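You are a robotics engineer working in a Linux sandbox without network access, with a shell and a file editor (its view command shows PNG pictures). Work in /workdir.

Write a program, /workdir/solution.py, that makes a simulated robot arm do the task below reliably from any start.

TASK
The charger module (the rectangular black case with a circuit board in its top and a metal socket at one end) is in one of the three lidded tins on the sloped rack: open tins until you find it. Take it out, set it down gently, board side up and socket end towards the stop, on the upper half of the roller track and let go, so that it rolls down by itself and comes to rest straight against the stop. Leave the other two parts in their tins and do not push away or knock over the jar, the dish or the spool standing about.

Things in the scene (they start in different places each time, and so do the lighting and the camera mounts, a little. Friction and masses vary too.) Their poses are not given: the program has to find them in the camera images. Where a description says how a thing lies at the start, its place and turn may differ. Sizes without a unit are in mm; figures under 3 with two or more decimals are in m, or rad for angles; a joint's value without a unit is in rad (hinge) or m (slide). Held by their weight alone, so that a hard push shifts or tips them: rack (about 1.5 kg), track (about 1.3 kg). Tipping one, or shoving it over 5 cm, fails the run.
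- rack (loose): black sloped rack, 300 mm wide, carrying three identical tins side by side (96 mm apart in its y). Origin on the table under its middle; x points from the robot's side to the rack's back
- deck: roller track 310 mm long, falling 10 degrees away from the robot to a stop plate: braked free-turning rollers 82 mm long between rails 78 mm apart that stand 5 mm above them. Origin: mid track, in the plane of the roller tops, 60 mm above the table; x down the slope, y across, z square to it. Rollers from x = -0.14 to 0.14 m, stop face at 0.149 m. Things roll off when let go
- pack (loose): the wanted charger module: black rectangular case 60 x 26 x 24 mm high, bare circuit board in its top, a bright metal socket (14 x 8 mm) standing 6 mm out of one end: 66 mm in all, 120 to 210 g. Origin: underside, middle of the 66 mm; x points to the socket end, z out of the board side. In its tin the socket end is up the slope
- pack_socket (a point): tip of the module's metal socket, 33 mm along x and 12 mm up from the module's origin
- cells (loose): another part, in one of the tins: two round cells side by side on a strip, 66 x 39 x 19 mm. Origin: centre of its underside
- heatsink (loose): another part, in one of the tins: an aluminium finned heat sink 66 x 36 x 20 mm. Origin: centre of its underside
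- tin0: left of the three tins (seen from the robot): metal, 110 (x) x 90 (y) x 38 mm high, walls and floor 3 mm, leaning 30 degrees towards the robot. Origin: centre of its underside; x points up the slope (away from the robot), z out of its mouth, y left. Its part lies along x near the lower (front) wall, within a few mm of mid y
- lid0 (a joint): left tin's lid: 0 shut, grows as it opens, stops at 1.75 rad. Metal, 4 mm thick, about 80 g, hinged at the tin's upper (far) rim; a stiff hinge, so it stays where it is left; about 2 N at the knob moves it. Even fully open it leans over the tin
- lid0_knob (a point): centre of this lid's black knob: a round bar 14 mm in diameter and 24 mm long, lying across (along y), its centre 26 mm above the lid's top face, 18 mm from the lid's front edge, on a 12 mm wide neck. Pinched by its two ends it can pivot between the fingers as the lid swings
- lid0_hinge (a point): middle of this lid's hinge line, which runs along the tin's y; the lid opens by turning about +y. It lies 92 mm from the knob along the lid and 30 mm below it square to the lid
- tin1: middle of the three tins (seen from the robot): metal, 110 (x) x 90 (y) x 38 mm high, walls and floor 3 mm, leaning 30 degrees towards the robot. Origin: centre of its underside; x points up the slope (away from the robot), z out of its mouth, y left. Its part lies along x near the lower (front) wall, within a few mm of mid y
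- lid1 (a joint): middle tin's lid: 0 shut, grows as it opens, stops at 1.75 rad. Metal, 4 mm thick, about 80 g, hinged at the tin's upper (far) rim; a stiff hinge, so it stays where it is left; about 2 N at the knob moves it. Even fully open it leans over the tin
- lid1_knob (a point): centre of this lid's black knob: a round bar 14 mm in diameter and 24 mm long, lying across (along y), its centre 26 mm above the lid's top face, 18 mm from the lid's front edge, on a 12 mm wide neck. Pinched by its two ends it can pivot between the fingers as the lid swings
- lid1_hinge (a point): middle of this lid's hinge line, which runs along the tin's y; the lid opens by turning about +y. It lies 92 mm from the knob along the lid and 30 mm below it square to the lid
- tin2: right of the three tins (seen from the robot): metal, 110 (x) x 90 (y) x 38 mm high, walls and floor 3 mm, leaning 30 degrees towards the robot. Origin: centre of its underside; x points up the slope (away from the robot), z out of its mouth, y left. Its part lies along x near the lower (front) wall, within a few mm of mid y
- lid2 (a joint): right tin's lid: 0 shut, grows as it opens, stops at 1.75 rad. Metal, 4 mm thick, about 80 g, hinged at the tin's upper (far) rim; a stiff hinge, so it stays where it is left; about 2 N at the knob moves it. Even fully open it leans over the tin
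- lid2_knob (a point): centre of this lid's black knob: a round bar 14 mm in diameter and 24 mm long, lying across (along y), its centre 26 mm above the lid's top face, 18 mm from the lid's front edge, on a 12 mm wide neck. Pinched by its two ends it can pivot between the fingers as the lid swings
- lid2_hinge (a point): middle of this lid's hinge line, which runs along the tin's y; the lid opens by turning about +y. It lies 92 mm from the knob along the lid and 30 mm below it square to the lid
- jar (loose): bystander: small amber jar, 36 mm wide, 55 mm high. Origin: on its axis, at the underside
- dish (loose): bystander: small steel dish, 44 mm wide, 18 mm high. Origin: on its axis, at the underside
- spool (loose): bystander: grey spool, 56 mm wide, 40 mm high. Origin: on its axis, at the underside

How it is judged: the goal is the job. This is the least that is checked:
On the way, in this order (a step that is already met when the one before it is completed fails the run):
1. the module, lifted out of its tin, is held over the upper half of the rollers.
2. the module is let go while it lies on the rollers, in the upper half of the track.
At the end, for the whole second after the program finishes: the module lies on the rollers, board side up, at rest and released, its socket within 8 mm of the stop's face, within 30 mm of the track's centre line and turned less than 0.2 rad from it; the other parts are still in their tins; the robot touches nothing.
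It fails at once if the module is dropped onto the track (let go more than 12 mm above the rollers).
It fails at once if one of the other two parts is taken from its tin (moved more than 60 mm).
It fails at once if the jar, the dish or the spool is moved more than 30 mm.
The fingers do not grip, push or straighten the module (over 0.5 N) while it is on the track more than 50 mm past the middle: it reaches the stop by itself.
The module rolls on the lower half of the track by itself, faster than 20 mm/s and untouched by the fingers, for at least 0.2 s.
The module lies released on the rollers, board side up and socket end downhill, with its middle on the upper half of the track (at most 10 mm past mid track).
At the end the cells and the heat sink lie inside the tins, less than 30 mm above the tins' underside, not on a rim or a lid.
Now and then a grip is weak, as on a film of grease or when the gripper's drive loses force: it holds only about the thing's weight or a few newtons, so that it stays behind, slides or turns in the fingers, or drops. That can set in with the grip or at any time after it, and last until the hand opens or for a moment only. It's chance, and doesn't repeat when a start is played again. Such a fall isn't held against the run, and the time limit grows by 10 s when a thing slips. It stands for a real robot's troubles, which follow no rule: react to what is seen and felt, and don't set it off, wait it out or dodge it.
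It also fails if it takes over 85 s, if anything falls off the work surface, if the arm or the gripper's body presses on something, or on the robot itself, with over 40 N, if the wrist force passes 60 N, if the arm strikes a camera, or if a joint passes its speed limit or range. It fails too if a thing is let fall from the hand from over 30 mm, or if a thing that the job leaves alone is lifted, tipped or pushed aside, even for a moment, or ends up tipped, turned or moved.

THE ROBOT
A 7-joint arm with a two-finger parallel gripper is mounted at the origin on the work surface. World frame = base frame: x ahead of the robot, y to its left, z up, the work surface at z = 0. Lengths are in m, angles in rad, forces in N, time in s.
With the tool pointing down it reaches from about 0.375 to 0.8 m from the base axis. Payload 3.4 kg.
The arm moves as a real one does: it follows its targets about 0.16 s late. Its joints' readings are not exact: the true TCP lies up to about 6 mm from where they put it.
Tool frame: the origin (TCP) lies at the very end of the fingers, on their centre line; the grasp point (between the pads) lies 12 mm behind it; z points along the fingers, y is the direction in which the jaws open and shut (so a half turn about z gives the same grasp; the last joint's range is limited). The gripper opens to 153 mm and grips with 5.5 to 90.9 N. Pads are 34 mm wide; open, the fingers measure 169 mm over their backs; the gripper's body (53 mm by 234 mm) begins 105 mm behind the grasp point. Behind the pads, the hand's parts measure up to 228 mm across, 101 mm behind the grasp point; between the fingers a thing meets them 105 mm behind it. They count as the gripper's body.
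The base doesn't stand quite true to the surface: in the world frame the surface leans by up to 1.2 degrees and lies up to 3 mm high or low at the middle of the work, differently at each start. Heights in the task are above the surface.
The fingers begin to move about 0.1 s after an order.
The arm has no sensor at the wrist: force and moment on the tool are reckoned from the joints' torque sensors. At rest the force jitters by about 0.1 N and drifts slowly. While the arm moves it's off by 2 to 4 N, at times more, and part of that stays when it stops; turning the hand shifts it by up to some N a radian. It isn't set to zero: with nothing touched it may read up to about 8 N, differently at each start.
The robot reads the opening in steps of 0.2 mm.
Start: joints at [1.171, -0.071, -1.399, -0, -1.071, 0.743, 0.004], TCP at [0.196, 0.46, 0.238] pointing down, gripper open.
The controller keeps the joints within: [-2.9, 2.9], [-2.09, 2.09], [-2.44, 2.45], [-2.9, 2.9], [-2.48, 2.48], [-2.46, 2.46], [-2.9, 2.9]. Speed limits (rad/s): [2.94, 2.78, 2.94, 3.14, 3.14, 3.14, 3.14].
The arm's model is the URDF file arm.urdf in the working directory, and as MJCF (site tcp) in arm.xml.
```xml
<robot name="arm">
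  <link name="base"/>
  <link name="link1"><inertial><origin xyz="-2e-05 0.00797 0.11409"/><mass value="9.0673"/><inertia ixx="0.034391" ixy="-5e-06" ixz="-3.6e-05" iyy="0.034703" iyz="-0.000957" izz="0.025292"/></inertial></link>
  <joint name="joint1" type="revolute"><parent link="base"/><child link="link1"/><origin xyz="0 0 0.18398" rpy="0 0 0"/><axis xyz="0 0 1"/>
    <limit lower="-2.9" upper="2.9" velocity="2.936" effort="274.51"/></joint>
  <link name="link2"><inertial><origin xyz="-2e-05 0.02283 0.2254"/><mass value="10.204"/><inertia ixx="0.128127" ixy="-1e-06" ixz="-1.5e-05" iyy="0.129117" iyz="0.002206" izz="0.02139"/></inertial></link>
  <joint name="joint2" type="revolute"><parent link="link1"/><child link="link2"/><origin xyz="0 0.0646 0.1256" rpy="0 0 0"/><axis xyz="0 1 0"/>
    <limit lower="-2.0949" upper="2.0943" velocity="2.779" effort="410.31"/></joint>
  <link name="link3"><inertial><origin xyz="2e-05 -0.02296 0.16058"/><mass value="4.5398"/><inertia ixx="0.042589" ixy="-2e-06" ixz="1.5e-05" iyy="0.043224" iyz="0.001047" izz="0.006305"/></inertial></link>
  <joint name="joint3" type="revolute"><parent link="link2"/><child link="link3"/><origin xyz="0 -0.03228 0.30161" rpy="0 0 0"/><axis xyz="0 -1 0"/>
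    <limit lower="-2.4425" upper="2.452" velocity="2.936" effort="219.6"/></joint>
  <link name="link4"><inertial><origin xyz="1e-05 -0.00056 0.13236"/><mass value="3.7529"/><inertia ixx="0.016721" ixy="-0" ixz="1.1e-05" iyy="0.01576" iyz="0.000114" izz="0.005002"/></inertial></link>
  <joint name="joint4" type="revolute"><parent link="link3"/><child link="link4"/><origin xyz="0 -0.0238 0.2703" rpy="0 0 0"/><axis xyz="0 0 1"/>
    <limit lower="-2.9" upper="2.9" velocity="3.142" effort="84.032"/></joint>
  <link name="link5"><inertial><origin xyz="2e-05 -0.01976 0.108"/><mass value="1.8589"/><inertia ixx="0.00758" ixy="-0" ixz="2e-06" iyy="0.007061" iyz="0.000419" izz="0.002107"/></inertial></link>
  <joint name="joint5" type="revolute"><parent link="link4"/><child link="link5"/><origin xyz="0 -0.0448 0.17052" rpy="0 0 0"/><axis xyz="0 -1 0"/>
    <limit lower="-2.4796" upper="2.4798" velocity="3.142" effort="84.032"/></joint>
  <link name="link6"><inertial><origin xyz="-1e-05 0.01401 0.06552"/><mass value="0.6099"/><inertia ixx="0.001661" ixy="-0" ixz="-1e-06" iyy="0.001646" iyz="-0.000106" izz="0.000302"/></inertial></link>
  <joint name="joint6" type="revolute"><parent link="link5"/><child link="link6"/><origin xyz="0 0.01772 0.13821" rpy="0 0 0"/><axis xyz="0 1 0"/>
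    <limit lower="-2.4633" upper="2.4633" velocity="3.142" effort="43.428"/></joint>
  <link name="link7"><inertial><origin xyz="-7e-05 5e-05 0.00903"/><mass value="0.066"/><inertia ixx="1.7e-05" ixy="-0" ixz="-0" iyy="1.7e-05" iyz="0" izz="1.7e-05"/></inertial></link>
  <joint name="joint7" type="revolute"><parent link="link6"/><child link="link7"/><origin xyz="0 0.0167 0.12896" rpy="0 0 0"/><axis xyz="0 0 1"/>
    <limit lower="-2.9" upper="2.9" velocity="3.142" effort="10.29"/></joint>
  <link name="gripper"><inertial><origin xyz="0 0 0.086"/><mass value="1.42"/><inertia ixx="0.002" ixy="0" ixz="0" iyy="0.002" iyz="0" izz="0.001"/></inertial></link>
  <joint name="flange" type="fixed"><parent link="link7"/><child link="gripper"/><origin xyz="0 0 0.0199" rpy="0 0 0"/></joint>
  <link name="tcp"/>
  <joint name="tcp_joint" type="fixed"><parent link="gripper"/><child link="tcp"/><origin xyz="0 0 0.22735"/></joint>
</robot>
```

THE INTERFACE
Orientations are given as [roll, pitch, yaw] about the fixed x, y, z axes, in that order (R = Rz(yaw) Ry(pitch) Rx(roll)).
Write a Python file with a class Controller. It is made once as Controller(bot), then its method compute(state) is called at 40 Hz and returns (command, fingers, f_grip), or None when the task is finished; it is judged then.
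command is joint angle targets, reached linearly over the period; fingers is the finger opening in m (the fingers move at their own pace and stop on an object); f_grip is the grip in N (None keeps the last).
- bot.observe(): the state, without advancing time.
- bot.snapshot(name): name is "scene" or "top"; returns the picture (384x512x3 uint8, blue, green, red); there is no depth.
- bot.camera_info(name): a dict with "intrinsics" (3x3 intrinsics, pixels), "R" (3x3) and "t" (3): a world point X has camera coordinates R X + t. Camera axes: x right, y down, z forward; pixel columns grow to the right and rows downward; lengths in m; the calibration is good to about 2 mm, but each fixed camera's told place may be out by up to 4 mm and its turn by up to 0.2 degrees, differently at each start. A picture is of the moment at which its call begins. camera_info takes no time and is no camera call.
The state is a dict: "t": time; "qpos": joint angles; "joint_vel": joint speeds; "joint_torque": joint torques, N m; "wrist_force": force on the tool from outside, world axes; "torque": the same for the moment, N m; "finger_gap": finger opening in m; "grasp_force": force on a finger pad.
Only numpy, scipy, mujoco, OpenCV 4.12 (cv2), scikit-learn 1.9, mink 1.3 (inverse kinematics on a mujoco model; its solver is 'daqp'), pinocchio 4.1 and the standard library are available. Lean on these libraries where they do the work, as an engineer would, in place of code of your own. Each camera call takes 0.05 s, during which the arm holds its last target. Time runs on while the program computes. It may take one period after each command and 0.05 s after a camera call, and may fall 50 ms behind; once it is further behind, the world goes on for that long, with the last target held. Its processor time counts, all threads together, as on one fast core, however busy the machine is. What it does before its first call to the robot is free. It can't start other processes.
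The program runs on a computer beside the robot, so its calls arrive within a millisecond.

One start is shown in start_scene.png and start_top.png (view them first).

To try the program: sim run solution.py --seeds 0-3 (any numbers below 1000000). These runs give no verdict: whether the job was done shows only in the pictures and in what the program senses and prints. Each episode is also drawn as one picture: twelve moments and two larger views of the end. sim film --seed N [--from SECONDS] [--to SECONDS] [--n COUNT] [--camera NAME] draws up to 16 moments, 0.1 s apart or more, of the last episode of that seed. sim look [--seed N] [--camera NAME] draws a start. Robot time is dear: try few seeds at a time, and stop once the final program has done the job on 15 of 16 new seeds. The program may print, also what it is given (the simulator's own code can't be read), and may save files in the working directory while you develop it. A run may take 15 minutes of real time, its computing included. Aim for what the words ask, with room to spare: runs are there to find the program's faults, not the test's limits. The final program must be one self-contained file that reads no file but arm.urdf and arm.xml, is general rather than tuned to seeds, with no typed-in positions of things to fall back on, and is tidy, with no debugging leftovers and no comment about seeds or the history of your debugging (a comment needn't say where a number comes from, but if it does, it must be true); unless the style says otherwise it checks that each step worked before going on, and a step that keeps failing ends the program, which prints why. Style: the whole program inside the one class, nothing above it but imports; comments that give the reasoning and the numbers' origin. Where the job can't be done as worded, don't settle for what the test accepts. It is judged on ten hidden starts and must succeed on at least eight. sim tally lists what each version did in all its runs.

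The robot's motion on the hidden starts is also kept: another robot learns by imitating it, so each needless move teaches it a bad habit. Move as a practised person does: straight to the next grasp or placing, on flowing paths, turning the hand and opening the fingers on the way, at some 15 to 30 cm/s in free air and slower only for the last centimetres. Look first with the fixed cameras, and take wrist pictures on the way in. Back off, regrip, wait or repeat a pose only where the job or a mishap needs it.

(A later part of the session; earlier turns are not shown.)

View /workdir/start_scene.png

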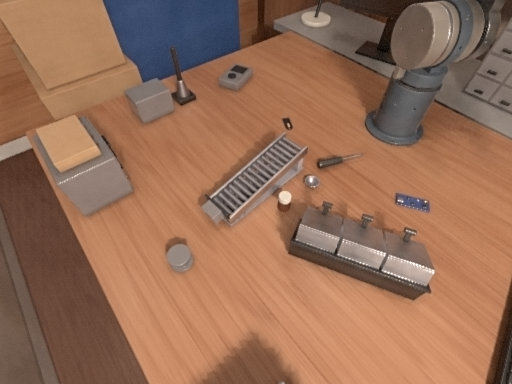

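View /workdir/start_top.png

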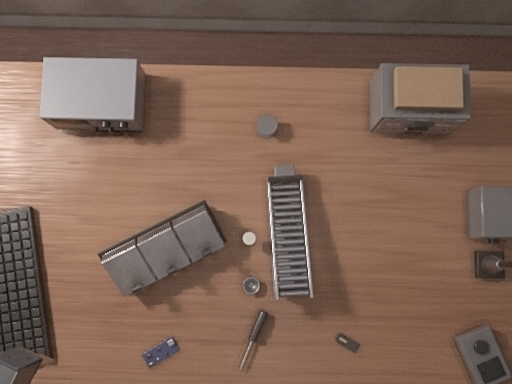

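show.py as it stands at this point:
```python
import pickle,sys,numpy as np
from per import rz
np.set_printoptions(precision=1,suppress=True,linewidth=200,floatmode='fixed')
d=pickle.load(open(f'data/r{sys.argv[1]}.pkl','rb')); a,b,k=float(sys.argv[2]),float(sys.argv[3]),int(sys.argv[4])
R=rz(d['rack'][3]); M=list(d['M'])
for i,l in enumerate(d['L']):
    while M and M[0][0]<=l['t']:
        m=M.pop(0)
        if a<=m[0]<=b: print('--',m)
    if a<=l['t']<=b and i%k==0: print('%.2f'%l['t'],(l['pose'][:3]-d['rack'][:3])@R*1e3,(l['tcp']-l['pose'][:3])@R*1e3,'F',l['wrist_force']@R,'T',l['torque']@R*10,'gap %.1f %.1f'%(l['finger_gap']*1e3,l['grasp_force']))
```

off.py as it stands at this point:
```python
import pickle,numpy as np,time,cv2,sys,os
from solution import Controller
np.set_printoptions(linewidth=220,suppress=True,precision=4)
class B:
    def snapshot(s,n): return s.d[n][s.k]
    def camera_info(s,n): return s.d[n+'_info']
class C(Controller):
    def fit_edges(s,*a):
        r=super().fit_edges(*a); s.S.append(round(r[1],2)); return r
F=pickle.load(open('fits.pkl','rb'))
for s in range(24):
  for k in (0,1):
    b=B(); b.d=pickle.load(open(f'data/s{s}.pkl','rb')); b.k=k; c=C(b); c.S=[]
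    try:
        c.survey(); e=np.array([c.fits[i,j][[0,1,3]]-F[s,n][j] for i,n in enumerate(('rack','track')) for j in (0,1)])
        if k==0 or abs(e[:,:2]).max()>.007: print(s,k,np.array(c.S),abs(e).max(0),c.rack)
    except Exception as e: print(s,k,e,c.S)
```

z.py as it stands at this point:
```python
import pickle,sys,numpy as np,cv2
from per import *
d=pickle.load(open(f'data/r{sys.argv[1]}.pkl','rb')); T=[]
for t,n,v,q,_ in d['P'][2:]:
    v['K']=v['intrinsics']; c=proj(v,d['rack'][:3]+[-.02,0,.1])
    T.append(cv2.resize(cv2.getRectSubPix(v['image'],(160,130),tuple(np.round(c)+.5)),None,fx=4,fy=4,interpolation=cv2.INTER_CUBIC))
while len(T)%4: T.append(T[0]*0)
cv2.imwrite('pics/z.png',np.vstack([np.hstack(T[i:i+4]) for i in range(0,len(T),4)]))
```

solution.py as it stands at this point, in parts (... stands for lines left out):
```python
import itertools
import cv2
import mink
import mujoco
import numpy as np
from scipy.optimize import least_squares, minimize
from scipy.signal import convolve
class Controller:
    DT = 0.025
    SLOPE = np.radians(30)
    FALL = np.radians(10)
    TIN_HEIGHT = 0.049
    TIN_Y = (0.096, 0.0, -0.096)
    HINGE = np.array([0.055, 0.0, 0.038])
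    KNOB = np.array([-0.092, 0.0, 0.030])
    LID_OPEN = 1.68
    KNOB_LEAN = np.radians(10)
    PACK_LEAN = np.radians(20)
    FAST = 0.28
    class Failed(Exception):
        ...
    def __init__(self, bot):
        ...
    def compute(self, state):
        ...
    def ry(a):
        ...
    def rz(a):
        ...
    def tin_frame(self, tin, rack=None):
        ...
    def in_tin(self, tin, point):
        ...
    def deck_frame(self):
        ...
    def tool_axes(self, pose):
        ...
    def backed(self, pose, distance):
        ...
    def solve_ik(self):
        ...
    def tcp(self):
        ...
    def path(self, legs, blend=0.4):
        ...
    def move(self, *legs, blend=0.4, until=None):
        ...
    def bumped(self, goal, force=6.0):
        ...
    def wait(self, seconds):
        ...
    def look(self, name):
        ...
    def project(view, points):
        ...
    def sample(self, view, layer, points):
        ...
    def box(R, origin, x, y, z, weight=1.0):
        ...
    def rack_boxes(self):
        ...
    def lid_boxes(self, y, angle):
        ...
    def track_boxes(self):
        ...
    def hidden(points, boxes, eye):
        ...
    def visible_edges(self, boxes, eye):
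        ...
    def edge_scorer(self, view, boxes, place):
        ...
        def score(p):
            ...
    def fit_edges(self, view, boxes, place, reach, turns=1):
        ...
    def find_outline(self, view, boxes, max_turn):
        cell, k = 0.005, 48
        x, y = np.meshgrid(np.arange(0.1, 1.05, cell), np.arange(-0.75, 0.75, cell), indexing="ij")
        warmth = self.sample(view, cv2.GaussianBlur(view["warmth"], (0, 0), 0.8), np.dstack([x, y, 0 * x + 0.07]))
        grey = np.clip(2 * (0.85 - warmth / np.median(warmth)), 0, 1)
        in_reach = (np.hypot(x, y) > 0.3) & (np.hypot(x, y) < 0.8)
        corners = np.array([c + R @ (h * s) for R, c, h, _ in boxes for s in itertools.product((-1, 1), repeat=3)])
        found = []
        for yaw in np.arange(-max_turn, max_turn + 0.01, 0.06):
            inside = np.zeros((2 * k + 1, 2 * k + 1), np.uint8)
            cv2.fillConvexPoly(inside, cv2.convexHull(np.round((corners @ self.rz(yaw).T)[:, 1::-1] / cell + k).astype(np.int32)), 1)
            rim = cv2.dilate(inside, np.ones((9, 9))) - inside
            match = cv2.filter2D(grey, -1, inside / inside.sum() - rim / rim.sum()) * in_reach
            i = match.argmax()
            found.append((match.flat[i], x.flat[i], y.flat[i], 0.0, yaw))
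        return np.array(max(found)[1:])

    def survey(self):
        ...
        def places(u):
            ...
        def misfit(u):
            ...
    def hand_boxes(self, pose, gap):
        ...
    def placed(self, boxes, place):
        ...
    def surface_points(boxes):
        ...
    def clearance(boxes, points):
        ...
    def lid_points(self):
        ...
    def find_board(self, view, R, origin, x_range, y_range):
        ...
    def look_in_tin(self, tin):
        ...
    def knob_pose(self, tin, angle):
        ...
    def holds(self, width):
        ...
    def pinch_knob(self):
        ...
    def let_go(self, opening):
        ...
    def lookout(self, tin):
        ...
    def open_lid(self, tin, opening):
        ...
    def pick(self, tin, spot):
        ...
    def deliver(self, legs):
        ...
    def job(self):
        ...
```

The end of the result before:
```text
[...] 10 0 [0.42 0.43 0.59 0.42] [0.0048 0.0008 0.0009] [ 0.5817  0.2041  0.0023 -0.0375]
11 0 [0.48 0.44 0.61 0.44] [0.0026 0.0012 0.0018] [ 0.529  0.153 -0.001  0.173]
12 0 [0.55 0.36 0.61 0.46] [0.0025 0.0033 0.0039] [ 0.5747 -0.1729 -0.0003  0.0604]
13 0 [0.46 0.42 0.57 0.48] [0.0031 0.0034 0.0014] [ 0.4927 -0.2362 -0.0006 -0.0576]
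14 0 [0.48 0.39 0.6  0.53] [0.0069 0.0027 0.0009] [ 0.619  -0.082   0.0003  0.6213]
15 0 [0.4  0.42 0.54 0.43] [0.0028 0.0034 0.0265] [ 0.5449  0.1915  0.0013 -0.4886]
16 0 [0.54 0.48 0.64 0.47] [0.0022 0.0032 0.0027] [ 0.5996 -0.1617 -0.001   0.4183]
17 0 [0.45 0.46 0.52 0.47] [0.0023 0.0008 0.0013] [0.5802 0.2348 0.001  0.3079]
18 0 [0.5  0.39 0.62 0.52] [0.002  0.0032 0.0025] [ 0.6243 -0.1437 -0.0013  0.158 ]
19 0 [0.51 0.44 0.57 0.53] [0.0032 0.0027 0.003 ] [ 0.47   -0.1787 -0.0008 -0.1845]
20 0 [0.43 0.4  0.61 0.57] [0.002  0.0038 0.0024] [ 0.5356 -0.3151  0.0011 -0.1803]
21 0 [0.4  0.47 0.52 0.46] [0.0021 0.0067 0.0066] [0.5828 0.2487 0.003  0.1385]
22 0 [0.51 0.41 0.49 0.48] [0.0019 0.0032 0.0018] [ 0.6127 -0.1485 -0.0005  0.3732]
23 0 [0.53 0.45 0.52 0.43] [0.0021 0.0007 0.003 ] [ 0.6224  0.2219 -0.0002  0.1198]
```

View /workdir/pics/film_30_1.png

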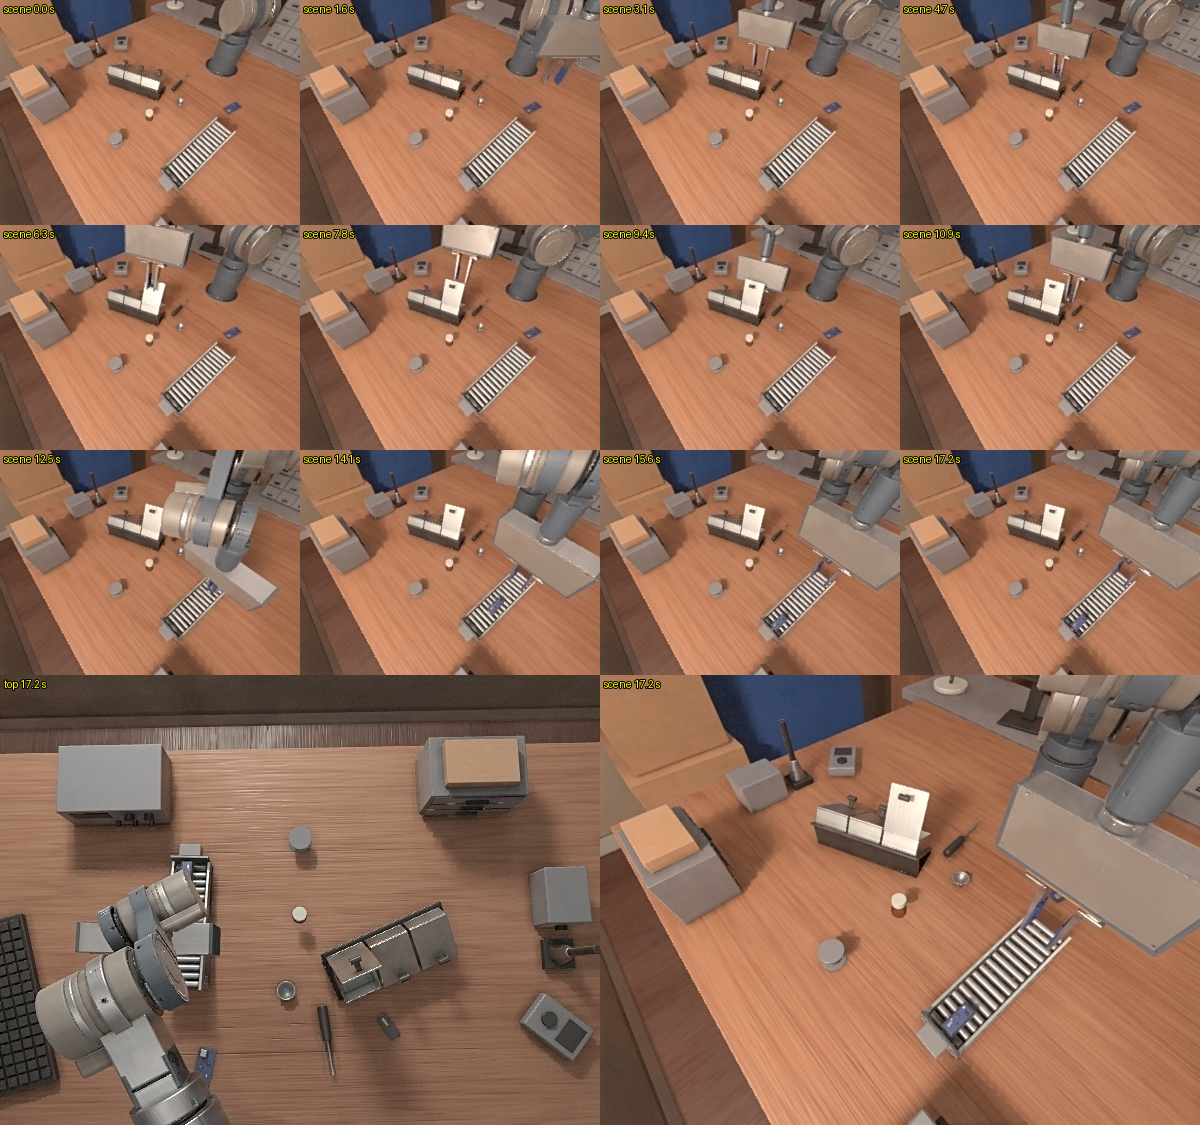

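```bash
cd /workdir; python - <<'E'
s=open('solution.py').read()
s=s.replace('''        warmth = self.sample(view, cv2.GaussianBlur(view["warmth"], (0, 0), 0.8), np.dstack([x, y, 0 * x + 0.07]))
''','''        plane = np.dstack([x, y, 0 * x + 0.07])
        warmth = self.sample(view, cv2.GaussianBlur(view["warmth"], (0, 0), 0.8), plane)
''').replace('''        in_reach = (np.hypot(x, y) > 0.3) & (np.hypot(x, y) < 0.8)
''','''        pixels = self.project(view, plane)
        framed = ((pixels > 50) & (pixels < np.array(view["warmth"].shape[::-1]) - 50)).all(2)
        in_reach = framed & (np.hypot(x, y) > 0.35) & (np.hypot(x, y) < 0.8)
''')
open('solution.py','w').write(s)
E
python off.py | head -4; python show.py 1 4.2 5.2 1;  python show.py 1 8.4 13.8 2
cat > ov.py <<'E'
from off import *
T=[]
for s in (14,21,10,15):
    b=B(); b.d=pickle.load(open(f'data/s{s}.pkl','rb')); b.k=0; c=C(b); c.S=[]; c.survey(); row=[]
    for i,bx in enumerate((c.rack_boxes(),c.track_boxes())):
        for j,n in enumerate(('top','scene')):
            v=c.look(n); P,_,_=c.visible_edges(c.placed(bx,c.fits[i,j]),v['eye']); uv=c.project(v,P); m=np.round(uv.mean(0)); w=75;k=3.6
            im=cv2.resize(cv2.getRectSubPix(v['image'],(2*w+1,2*w+1),tuple(m)),None,fx=k,fy=k,interpolation=cv2.INTER_CUBIC)
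            for q in (uv-m+w+.5)*k-.5: cv2.circle(im,tuple(np.round(q).astype(int).tolist()),1,(0,255,0),-1)
            row.append(im)
    T.append(np.hstack(row))
cv2.imwrite('pics/z.png',np.vstack(T))
E
python ov.py >/dev/null
```

View /workdir/pics/z.png

```text
0 0 [0.48 0.38 0.6  0.45] [0.0027 0.0009 0.0013] [ 0.5291  0.1018  0.0025 -0.2104]
1 0 [0.52 0.46 0.6  0.55] [0.0026 0.0039 0.0028] [ 0.5015 -0.2122 -0.001   0.3929]
2 0 [0.43 0.49 0.56 0.46] [0.0031 0.0008 0.0019] [ 0.4695  0.2814  0.0024 -0.2266]
3 0 [0.5  0.42 0.55 0.5 ] [0.0021 0.0026 0.0021] [ 0.59   -0.1135 -0.0023 -0.0356]
4.22 [-62.3  97.7  79.5] [0.2 0.1 0.1] F [-2.8 -0.3 -2.4] T [-0.7  1.7  0.8] gap 32.6 0.0
4.24 [-62.3  97.7  79.5] [0.1 0.1 0.1] F [-2.5 -0.1 -2.4] T [-0.7  1.6  0.9] gap 31.9 0.0
4.27 [-62.3  97.7  79.5] [0.2 0.0 0.1] F [-2.8 -0.2 -2.3] T [-0.5  1.9  0.8] gap 31.1 0.0
4.29 [-62.3  97.7  79.5] [0.1 0.0 0.1] F [-2.8  0.0 -2.4] T [-0.4  1.9  0.7] gap 30.4 0.0
4.32 [-62.3  97.7  79.5] [0.1 0.0 0.1] F [-2.7 -0.1 -2.3] T [-0.4  1.8  0.7] gap 29.6 0.0
4.34 [-62.3  97.7  79.5] [0.1 0.0 0.1] F [-2.9  0.0 -2.6] T [-0.4  1.8  0.6] gap 28.9 0.0
4.37 [-62.3  97.7  79.5] [0.1 0.0 0.1] F [-3.0  0.0 -2.4] T [-0.5  1.8  0.6] gap 28.1 0.0
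4.39 [-62.3  97.7  79.5] [ 0.1 -0.0  0.1] F [-3.3 -0.3 -2.7] T [-2.2  2.0  0.5] gap 27.4 0.6
4.42 [-62.3  97.7  79.5] [ 0.2 -0.3  0.1] F [-4.5 -3.1 -3.6] T [-5.7  5.1 -0.1] gap 26.6 1.0
-- (4.4417, 'centre -3.1 -0.0017')
4.44 [-62.3  97.5  79.5] [ 0.3 -0.3  0.1] F [-3.7 -3.4 -3.7] T [-6.2  3.6  0.4] gap 25.9 1.2
4.47 [-62.3  97.0  79.5] [0.4 0.1 0.1] F [-3.6 -3.5 -3.6] T [-6.4  2.9  0.7] gap 25.1 1.2
4.49 [-62.3  96.4  79.5] [0.5 0.5 0.2] F [-3.3 -4.4 -3.5] T [-7.4  2.6  0.6] gap 24.4 1.4
4.52 [-62.3  96.1  79.5] [0.5 0.9 0.1] F [-3.2 -1.5 -2.7] T [-1.0  2.0  2.0] gap 25.6 0.0
4.54 [-62.3  96.0  79.5] [0.5 1.0 0.1] F [-3.3 -1.3 -2.4] T [-1.1  1.5  1.8] gap 26.9 0.0
4.57 [-62.3  96.0  79.5] [ 0.4  1.0 -0.0] F [-3.0 -1.1 -2.6] T [-1.0  1.7  1.8] gap 27.4 0.0
4.59 [-62.3  96.0  79.5] [ 0.2  1.0 -0.2] F [-3.5 -1.2 -2.2] T [-0.9  2.3  1.8] gap 27.9 0.0
4.62 [-62.3  96.0  79.5] [ 0.1  1.0 -0.3] F [-4.0 -1.4 -1.8] T [-0.7  2.9  2.1] gap 28.1 0.0
4.64 [-62.3  96.0  79.5] [-0.1  1.0 -0.5] F [-3.9 -1.6 -1.3] T [-0.8  3.2  2.2] gap 28.1 0.0
4.67 [-62.3  96.0  79.5] [-0.2  0.9 -0.6] F [-3.8 -1.2 -1.6] T [-0.6  2.9  1.7] gap 28.4 0.0
4.69 [-62.3  96.0  79.5] [-0.2  0.7 -0.6] F [-3.9 -1.2 -1.5] T [-0.7  3.0  1.9] gap 27.9 0.0
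4.72 [-62.3  96.0  79.5] [-0.2  0.6 -0.6] F [-3.7 -0.9 -1.8] T [-0.8  2.8  1.6] gap 27.4 0.0
4.74 [-62.3  96.0  79.5] [-0.2  0.4 -0.6] F [-3.4 -1.2 -1.7] T [-0.7  2.8  1.5] gap 26.4 0.0
4.77 [-62.3  96.0  79.5] [-0.2  0.3 -0.6] F [-3.5 -0.7 -1.3] T [-0.5  3.1  1.5] gap 25.6 0.0
4.79 [-62.3  96.0  79.5] [-0.2  0.3 -0.5] F [-3.0  1.6 -1.6] T [6.2 2.7 2.4] gap 24.7 1.7
4.82 [-62.3  96.0  79.5] [-0.3  0.6 -0.5] F [-3.6 -0.1 -2.4] T [1.0 4.5 1.5] gap 23.9 7.3
-- (4.8417, 'swing')
4.84 [-62.3  96.0  79.6] [-0.3  0.6 -0.5] F [-4.2 -1.1 -1.8] T [-0.1  6.3  1.3] gap 23.9 7.0
4.87 [-62.3  96.0  79.6] [-0.3  0.6 -0.5] F [-4.3 -0.8 -1.9] T [0.8 7.0 1.6] gap 23.9 7.0
4.89 [-62.4  96.0  79.8] [-0.2  0.6 -0.7] F [-4.1 -0.4 -1.7] T [1.2 6.5 1.7] gap 23.9 7.0
4.92 [-62.4  96.0  80.2] [-0.2  0.5 -1.0] F [-4.0 -0.5 -1.9] T [1.3 6.4 1.5] gap 23.9 7.0
4.94 [-62.5  96.0  80.8] [-0.1  0.6 -1.7] F [-3.8 -0.4 -1.9] T [1.4 6.4 1.6] gap 23.9 7.0
4.97 [-62.6  96.0  81.7] [ 0.0  0.5 -2.6] F [-4.4 -0.4 -2.2] T [1.6 6.9 1.7] gap 23.9 7.0
4.99 [-62.8  96.0  83.1] [ 0.2  0.6 -3.9] F [-4.4 -0.6 -2.1] T [1.5 6.6 1.9] gap 23.9 7.0
5.02 [-63.0  96.0  84.8] [ 0.4  0.6 -5.6] F [-4.0 -0.3 -1.9] T [1.8 6.8 1.9] gap 23.9 7.0
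5.04 [-63.2  96.0  86.9] [ 0.6  0.6 -7.6] F [-3.8  0.0 -2.1] T [1.9 6.5 1.5] gap 23.9 7.0
5.07 [-63.4  96.0  89.5] [ 0.7  0.6 -9.8] F [-3.7 -0.9 -2.8] T [0.8 5.7 1.5] gap 23.9 7.0
5.09 [-63.6  96.0  92.3] [  0.8   0.6 -12.1] F [-3.5 -1.2 -2.7] T [-0.5  5.8  1.3] gap 23.9 7.0
5.12 [-63.7  96.0  95.4] [  0.8   0.6 -14.5] F [-3.0 -1.7 -2.5] T [-1.8  6.5  0.7] gap 23.9 7.0
5.14 [-63.8  96.0  98.7] [  0.7   0.6 -16.7] F [-2.8 -2.7 -2.6] T [-3.8  7.4  0.0] gap 23.9 7.0
5.17 [-63.7  96.0 102.1] [  0.4   0.6 -18.7] F [-3.7 -2.4 -2.8] T [-4.3  7.9 -0.0] gap 23.9 7.0
5.19 [-63.6  96.0 105.6] [  0.0   0.6 -20.4] F [-4.1 -3.4 -3.4] T [-4.8  7.3  0.8] gap 23.9 7.0
8.40 [-42.5  99.0  82.6] [-14.0   2.1  22.1] F [-3.0 -0.5 -2.3] T [-0.5  5.5  1.5] gap 50.0 0.0
8.45 [-39.0  99.0  76.5] [-13.2   2.2  20.8] F [-3.1 -1.1 -2.4] T [-0.9  5.5  1.8] gap 50.0 0.0
8.50 [-35.6  99.0  70.7] [-12.5   1.8  20.2] F [-3.5 -1.6 -0.9] T [-0.8  6.5  2.2] gap 50.0 0.0
8.55 [-32.7  99.0  65.7] [-11.6   1.1  19.5] F [-3.9 -1.6 -0.2] T [-0.8  6.9  2.2] gap 50.0 0.0
8.60 [-30.4  99.0  61.6] [-10.2   0.4  18.0] F [-3.4 -0.6 -1.0] T [-0.5  6.0  1.2] gap 50.0 0.0
8.65 [-28.7  99.0  58.7] [-8.6  0.0 15.5] F [-3.6 -2.6 -1.5] T [-1.7  5.9  2.5] gap 50.0 0.0
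8.70 [-27.5  99.0  56.6] [-7.0  0.0 12.6] F [-3.9 -2.2 -1.4] T [-1.4  6.1  2.4] gap 50.0 0.0
8.75 [-26.4  99.0  54.8] [-5.8  0.3  9.9] F [-2.9 -0.8 -1.5] T [-0.6  5.8  1.3] gap 50.0 0.0
8.80 [-25.5  99.0  53.2] [-4.9  0.5  7.8] F [-3.6 -0.9 -1.3] T [-0.5  6.4  1.6] gap 50.0 0.0
8.85 [-24.7  99.0  51.8] [-4.2  0.5  6.4] F [-3.7 -1.1 -0.4] T [-0.5  6.9  1.8] gap 50.0 0.0
8.90 [-24.2  99.0  50.9] [-3.3  0.2  5.3] F [-4.3 -1.6 -0.4] T [-0.8  7.0  2.2] gap 50.0 0.0
8.95 [-23.9  99.0  50.4] [-2.5 -0.1  4.2] F [-4.0 -1.2 -2.1] T [-1.0  5.8  1.8] gap 50.0 0.0
9.00 [-23.8  99.0  50.3] [-1.6 -0.4  3.2] F [-3.6 -1.2 -1.8] T [-0.9  5.5  1.5] gap 50.0 0.0
9.05 [-23.8  99.0  50.3] [-1.0 -0.5  2.3] F [-3.0 -1.8 -1.7] T [-1.2  5.4  1.8] gap 50.0 0.0
-- (9.075, 'grip')
9.10 [-23.8  99.0  50.3] [-0.6 -0.4  1.5] F [-3.5 -2.6 -1.6] T [-1.6  5.7  2.6] gap 50.0 0.0
9.15 [-23.8  99.0  50.3] [-0.3 -0.5  1.1] F [-3.6 -3.1 -0.8] T [-1.6  6.4  3.0] gap 50.0 0.0
9.20 [-23.8  99.0  50.3] [-0.2 -0.5  0.8] F [-3.6 -2.7 -0.6] T [-1.4  6.4  2.8] gap 49.3 0.0
9.25 [-23.8  99.0  50.3] [-0.1 -0.5  0.7] F [-3.4 -2.4 -0.7] T [-1.3  6.4  2.5] gap 46.3 0.0
9.30 [-23.8  99.0  50.3] [-0.0 -0.5  0.6] F [-3.5 -2.0 -0.7] T [-1.1  6.1  2.1] gap 42.8 0.0
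9.35 [-23.8  99.0  50.3] [ 0.0 -0.5  0.6] F [-3.6 -1.9 -0.6] T [-1.0  6.3  2.1] gap 38.8 0.0
9.40 [-23.8  99.0  50.3] [ 0.0 -0.5  0.5] F [-3.8 -1.9 -0.9] T [-1.1  6.3  2.2] gap 34.9 0.0
9.45 [-23.8  99.0  50.3] [ 0.0 -0.4  0.4] F [-3.7 -2.4 -0.7] T [-1.3  6.3  2.3] gap 30.9 0.0
9.50 [-23.8  99.0  50.3] [ 0.0 -0.3  0.3] F [-3.4 -2.4 -0.7] T [-1.3  6.2  2.5] gap 26.9 0.0
9.55 [-23.8  99.0  50.3] [ 0.1 -0.3  0.3] F [-5.4 -1.8  4.3] T [-0.0  6.9  2.5] gap 25.9 25.0
9.60 [-23.8  99.0  50.3] [ 0.0 -0.3  0.3] F [-5.8 -2.0  4.9] T [-0.4  7.1  2.4] gap 25.9 25.0
-- (9.65, 'carry')
9.65 [-23.8  99.0  50.3] [ 0.1 -0.3  0.3] F [-5.8 -2.0  4.9] T [-0.2  7.1  2.4] gap 25.9 25.0
9.70 [-24.0  99.0  50.5] [ 0.2 -0.3  0.1] F [-5.9 -1.9  5.0] T [-0.2  7.1  2.3] gap 25.9 25.0
9.75 [-24.5  99.0  51.4] [ 0.7 -0.3 -0.8] F [-5.8 -2.0  5.1] T [-0.3  7.1  2.4] gap 25.9 25.0
9.80 [-25.6  99.0  53.3] [ 1.8 -0.3 -2.8] F [-6.0 -1.9  5.0] T [-0.3  7.3  2.4] gap 25.9 25.0
9.85 [-27.6  99.0  56.7] [ 3.8 -0.3 -6.1] F [-2.7 -2.6 -1.7] T [-1.8  5.3  2.0] gap 25.9 24.9
9.90 [-30.3  99.0  61.4] [  6.2  -0.1 -10.4] F [-0.8 -1.7 -2.1] T [-1.5 -0.1  1.4] gap 25.9 24.9
9.95 [-33.5  99.0  67.0] [  8.2   0.5 -14.8] F [-0.6 -3.0 -3.4] T [-2.5 -0.9  2.2] gap 25.9 24.9
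10.00 [-37.1  99.0  73.3] [  9.7   1.4 -18.7] F [-0.1 -1.8 -3.8] T [-1.6 -1.0  2.3] gap 25.9 24.9
10.05 [-41.2  99.0  80.3] [ 11.2   1.8 -21.7] F [ 0.9 -1.8 -2.4] T [-1.1 -0.5  2.4] gap 25.9 24.9
10.10 [-45.7  99.0  88.2] [ 12.8   1.5 -24.3] F [-2.3 -1.8 -3.2] T [-1.4  4.6  2.1] gap 25.9 24.9
10.15 [-51.0  99.0  97.3] [ 14.5   1.3 -27.1] F [-1.8 -1.8 -2.8] T [-1.1  6.3  1.9] gap 25.9 24.9
10.20 [-56.7  99.1 107.2] [ 16.3   0.8 -29.9] F [-2.0 -1.8 -4.7] T [-1.5  5.0  1.7] gap 25.9 24.9
10.25 [-62.5  99.3 117.6] [ 17.6  -0.0 -32.3] F [-3.5 -1.4 -4.1] T [-1.3  6.4  1.7] gap 25.9 24.9
10.30 [-67.2 100.4 127.2] [ 17.4  -1.4 -33.3] F [-2.2 -1.4 -4.9] T [-1.5  5.2  1.5] gap 25.9 24.9
10.35 [-69.4 103.2 135.2] [ 14.4  -4.5 -31.7] F [-3.8 -2.6 -2.7] T [-1.6  7.1  2.4] gap 25.9 24.9
10.40 [-68.3 108.5 140.7] [  8.4  -9.9 -27.4] F [-3.9 -2.6 -3.0] T [-1.9  7.2  2.3] gap 25.9 24.9
10.45 [-63.8 116.1 143.8] [ -0.1 -17.2 -20.8] F [-3.6 -1.9 -1.2] T [-1.4  7.8  1.3] gap 25.9 24.9
10.50 [-56.7 125.6 145.0] [ -9.8 -25.4 -13.6] F [-3.8 -2.0 -2.0] T [-1.8  6.9  0.6] gap 25.9 24.9
10.55 [-48.1 136.1 145.1] [-18.7 -32.8  -7.2] F [-6.1 -3.4 -2.5] T [-2.8  7.8  1.6] gap 25.9 24.9
10.60 [-39.2 146.9 145.1] [-25.2 -38.1  -2.6] F [-4.0 -3.1 -3.1] T [-2.8  6.2  0.8] gap 25.9 24.9
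10.65 [-30.3 157.7 145.0] [-29.1 -40.8   0.2] F [-4.6 -2.9 -1.8] T [-2.5  6.7  1.1] gap 25.9 24.9
10.70 [-21.4 168.5 144.8] [-31.3 -41.2   1.5] F [-4.3 -1.9 -2.9] T [-1.3  5.9  1.8] gap 25.9 24.9
10.75 [-12.5 179.3 144.7] [-32.2 -40.6   2.0] F [-4.9 -2.2 -2.9] T [-1.2  5.8  2.7] gap 25.9 24.9
10.80 [ -3.5 190.0 144.6] [-32.3 -39.8   2.3] F [-3.3 -2.5 -2.7] T [-1.2  4.6  2.7] gap 25.9 24.9
10.85 [  5.4 200.8 144.5] [-32.3 -39.2   2.4] F [-3.6 -1.0 -2.5] T [-0.5  4.5  1.9] gap 25.9 24.9
10.90 [ 14.3 211.6 144.4] [-32.1 -38.7   2.5] F [-3.9 -1.7 -2.7] T [-0.6  3.9  2.5] gap 25.9 24.9
10.95 [ 23.2 222.4 144.3] [-32.0 -38.4   2.5] F [-4.3 -1.0 -2.1] T [-0.3  4.0  2.3] gap 25.9 24.9
11.00 [ 32.1 233.2 144.2] [-31.9 -38.2   2.6] F [-3.3 -2.2 -3.3] T [-1.1  2.3  2.6] gap 25.9 24.9
11.05 [ 41.1 244.0 144.1] [-31.8 -38.1   2.7] F [-3.1 -1.8 -1.7] T [-0.4  3.0  2.5] gap 25.9 24.9
11.10 [ 50.0 254.8 144.0] [-31.7 -38.1   2.8] F [-3.8 -1.1 -3.9] T [-1.1  1.1  2.1] gap 25.9 24.9
11.15 [ 58.9 265.6 143.9] [-31.7 -38.1   2.9] F [-3.1 -2.9 -1.5] T [-0.8  2.3  3.3] gap 25.9 24.9
11.20 [ 67.8 276.3 143.8] [-31.7 -38.2   3.0] F [-5.2 -2.3 -2.4] T [-1.0  1.8  3.6] gap 25.9 24.9
11.25 [ 76.8 287.1 143.7] [-31.6 -38.2   3.0] F [-3.3 -1.4 -3.1] T [-1.0  0.3  2.4] gap 25.9 24.9
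11.30 [ 85.7 297.9 143.6] [-31.7 -38.3   3.1] F [-2.3 -1.7 -2.5] T [-0.9  0.1  2.4] gap 25.9 24.9
11.35 [ 94.6 308.7 143.5] [-31.6 -38.4   3.1] F [-2.7 -2.2 -3.8] T [-1.6 -1.1  2.8] gap 25.9 24.9
11.40 [103.5 319.5 143.4] [-31.6 -38.7   3.2] F [-4.7 -1.8 -1.5] T [-0.7  0.4  3.4] gap 25.9 24.9
11.45 [112.5 330.3 143.3] [-31.7 -39.2   3.2] F [-2.7 -2.2 -1.0] T [-0.8 -0.1  2.7] gap 25.9 24.9
11.50 [121.4 341.1 143.2] [-31.6 -39.4   3.2] F [-3.3 -1.3 -1.4] T [-0.8 -0.6  2.5] gap 25.9 24.9
11.55 [130.3 351.9 143.1] [-31.5 -39.4   3.3] F [-2.6 -0.7 -1.5] T [-0.7 -1.3  1.8] gap 25.9 24.9
11.60 [139.2 362.6 143.0] [-31.4 -39.4   3.3] F [-4.0 -0.8 -3.2] T [-1.6 -2.6  2.6] gap 25.9 24.9
11.65 [148.1 373.4 142.9] [-31.3 -39.4   3.4] F [-3.2 -2.5 -2.2] T [-1.6 -2.5  3.4] gap 25.9 24.9
11.70 [157.1 384.2 142.8] [-31.3 -39.5   3.4] F [-3.7 -0.7 -2.3] T [-1.6 -2.9  2.2] gap 25.9 24.9
11.75 [165.9 394.9 142.6] [-31.1 -39.4   3.4] F [-3.2  0.1 -2.8] T [-1.9 -3.9  1.8] gap 25.9 24.9
11.80 [174.3 405.1 142.1] [-30.4 -38.8   3.8] F [-4.3 -1.7 -2.4] T [-2.1 -4.0  3.5] gap 25.9 24.9
11.85 [181.3 414.0 140.7] [-28.4 -37.0   5.1] F [-3.3 -1.7 -1.0] T [-1.3 -3.5  3.0] gap 25.9 24.9
11.90 [186.4 420.8 138.0] [-24.4 -33.3   7.6] F [-3.3 -1.4 -1.4] T [-1.6 -4.4  3.1] gap 25.9 24.9
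11.95 [189.1 425.3 133.7] [-18.3 -27.7  11.1] F [-2.1 -0.9 -1.7] T [-1.8 -5.5  2.2] gap 25.9 24.9
12.00 [189.9 427.7 128.1] [-11.0 -21.2  15.2] F [-1.8 -1.3 -1.6] T [-1.5 -6.1  2.6] gap 25.9 24.9
12.05 [189.3 428.8 121.6] [ -3.9 -15.1  19.0] F [-1.9 -0.8  0.1] T [-0.6 -5.8  2.6] gap 25.9 24.9
12.10 [188.4 429.3 115.2] [  1.5 -10.2  21.6] F [-1.5 -0.8 -1.5] T [-1.5 -7.0  2.5] gap 25.9 24.9
12.15 [187.4 429.7 109.3] [ 4.5 -7.0 22.5] F [-1.2 -1.3 -1.1] T [-1.5 -6.6  2.3] gap 25.9 24.9
12.20 [186.6 430.1 104.4] [ 4.8 -5.1 21.7] F [-2.2 -0.4 -1.2] T [-1.8 -5.9  2.0] gap 25.9 24.9
12.25 [186.0 430.4 100.5] [ 3.5 -3.9 19.5] F [-2.6 -1.8 -1.2] T [-2.0 -5.4  3.1] gap 25.9 24.9
12.30 [185.5 430.6  97.5] [ 1.7 -3.1 16.4] F [-2.5 -1.5  0.0] T [-1.5 -4.4  2.8] gap 25.9 24.9
12.35 [185.1 430.8  95.1] [-0.0 -2.5 13.3] F [-3.8 -2.0 -2.5] T [-2.7 -5.6  3.3] gap 25.9 24.9
12.40 [184.8 430.9  93.1] [-1.1 -2.0 10.8] F [-3.4 -1.4 -2.0] T [-2.5 -5.2  2.7] gap 25.9 24.9
12.45 [184.6 431.0  91.5] [-1.4 -1.6  8.8] F [-3.7 -0.8 -1.1] T [-2.1 -4.8  2.5] gap 25.9 24.9
12.50 [184.4 431.1  90.3] [-1.0 -1.3  7.4] F [-3.1 -0.4 -0.6] T [-1.8 -4.5  2.1] gap 25.9 24.9
12.55 [184.2 431.2  89.3] [-0.4 -1.0  6.2] F [-2.8 -1.4 -0.8] T [-2.0 -5.1  2.5] gap 25.9 24.9
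12.60 [184.1 431.3  88.5] [ 0.2 -0.9  5.3] F [-3.1 -0.2 -0.5] T [-1.9 -4.9  1.8] gap 25.9 24.9
12.65 [184.0 431.3  87.8] [ 0.6 -0.7  4.7] F [-3.0  0.5 -0.3] T [-1.8 -4.7  1.6] gap 25.9 24.9
12.70 [183.8 431.4  87.1] [ 0.8 -0.6  4.2] F [-3.2  0.1 -0.4] T [-2.0 -4.9  1.8] gap 25.9 24.9
12.75 [183.7 431.4  86.3] [ 0.8 -0.5  3.8] F [-4.2 -0.1 -0.7] T [-2.0 -4.9  2.5] gap 25.9 24.9
12.80 [183.6 431.5  85.6] [ 0.7 -0.4  3.5] F [-3.9 -0.3 -1.5] T [-2.4 -5.5  2.5] gap 25.9 24.9
12.85 [183.5 431.5  84.9] [ 0.7 -0.3  3.3] F [-2.5 -0.6 -1.3] T [-2.4 -5.3  2.1] gap 25.9 24.9
12.90 [183.4 431.6  84.1] [ 0.6 -0.3  3.1] F [-2.1 -0.8 -1.9] T [-2.9 -5.7  1.8] gap 25.9 24.9
12.95 [183.3 431.6  83.4] [ 0.6 -0.3  3.0] F [-2.8 -1.0 -1.4] T [-2.7 -5.5  2.3] gap 25.9 24.9
13.00 [183.1 431.7  82.6] [ 0.5 -0.2  2.8] F [-2.9 -2.5 -1.2] T [-2.3 -5.3  3.3] gap 25.9 24.9
-- (13.05, 'touch 1.5')
13.05 [183.5 431.5  84.7] [0.0 0.0 0.0] F [-2.3 -1.9  2.0] T [-1.9 -4.0  2.7] gap 25.9 24.9
13.10 [183.5 431.5  84.7] [ 0.0  0.0 -0.2] F [-0.1 -3.9 19.4] T [-1.9  4.5  3.5] gap 25.9 25.0
13.15 [183.5 431.5  84.7] [ 0.2  0.0 -0.2] F [-2.3 -4.9 10.6] T [-6.2  2.3  5.1] gap 25.9 25.0
-- (13.2, 'letgo')
13.20 [183.5 431.5  84.7] [ 0.3  0.0 -0.1] F [-3.0 -3.5  5.5] T [-4.5 -1.1  4.3] gap 25.9 25.0
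13.25 [183.5 431.5  84.7] [ 0.2  0.0 -0.1] F [-2.8 -3.3  5.3] T [-4.4 -1.2  4.3] gap 25.9 25.0
13.30 [183.5 431.5  84.7] [ 0.3  0.0 -0.1] F [-2.9 -3.1  5.4] T [-4.6 -1.1  4.1] gap 25.9 25.0
13.35 [183.5 431.5  84.7] [ 0.2  0.1 -0.1] F [-2.7 -1.8  0.8] T [-1.7 -4.3  2.9] gap 30.6 0.0
13.40 [183.6 431.5  85.0] [ 0.2  0.0 -0.5] F [-3.0 -2.1  0.7] T [-1.7 -4.2  3.1] gap 37.8 0.0
13.45 [183.7 431.4  86.0] [-0.0  0.1 -1.5] F [-2.9 -2.0  0.6] T [-1.6 -3.9  2.9] gap 40.6 0.0
13.50 [184.1 431.2  88.5] [-0.4  0.3 -3.9] F [-3.0 -1.7  0.7] T [-1.5 -3.8  2.8] gap 41.6 0.0
13.55 [184.8 430.9  92.6] [-1.1  0.6 -7.8] F [-2.3 -1.6 -0.2] T [-1.8 -4.4  2.5] gap 41.8 0.0
13.60 [185.7 430.5  98.3] [ -2.2   1.0 -12.7] F [-2.8 -1.9 -0.6] T [-2.0 -4.7  2.9] gap 41.8 0.0
13.65 [186.8 430.0 105.3] [ -3.5   1.5 -17.8] F [-2.6 -1.5 -1.7] T [-2.6 -5.1  2.4] gap 42.1 0.0
13.70 [188.0 429.4 112.9] [ -4.4   1.9 -22.3] F [-3.0 -0.9 -2.7] T [-3.0 -5.6  2.3] gap 42.1 0.0
13.75 [189.3 428.9 120.9] [ -4.5   2.3 -25.7] F [-2.3 -0.4 -2.3] T [-2.8 -5.5  1.5] gap 42.1 0.0
13.80 [190.6 428.3 129.1] [ -4.0   2.3 -27.8] F [-1.6 -2.4 -2.3] T [-2.9 -5.7  2.8] gap 42.1 0.0
```

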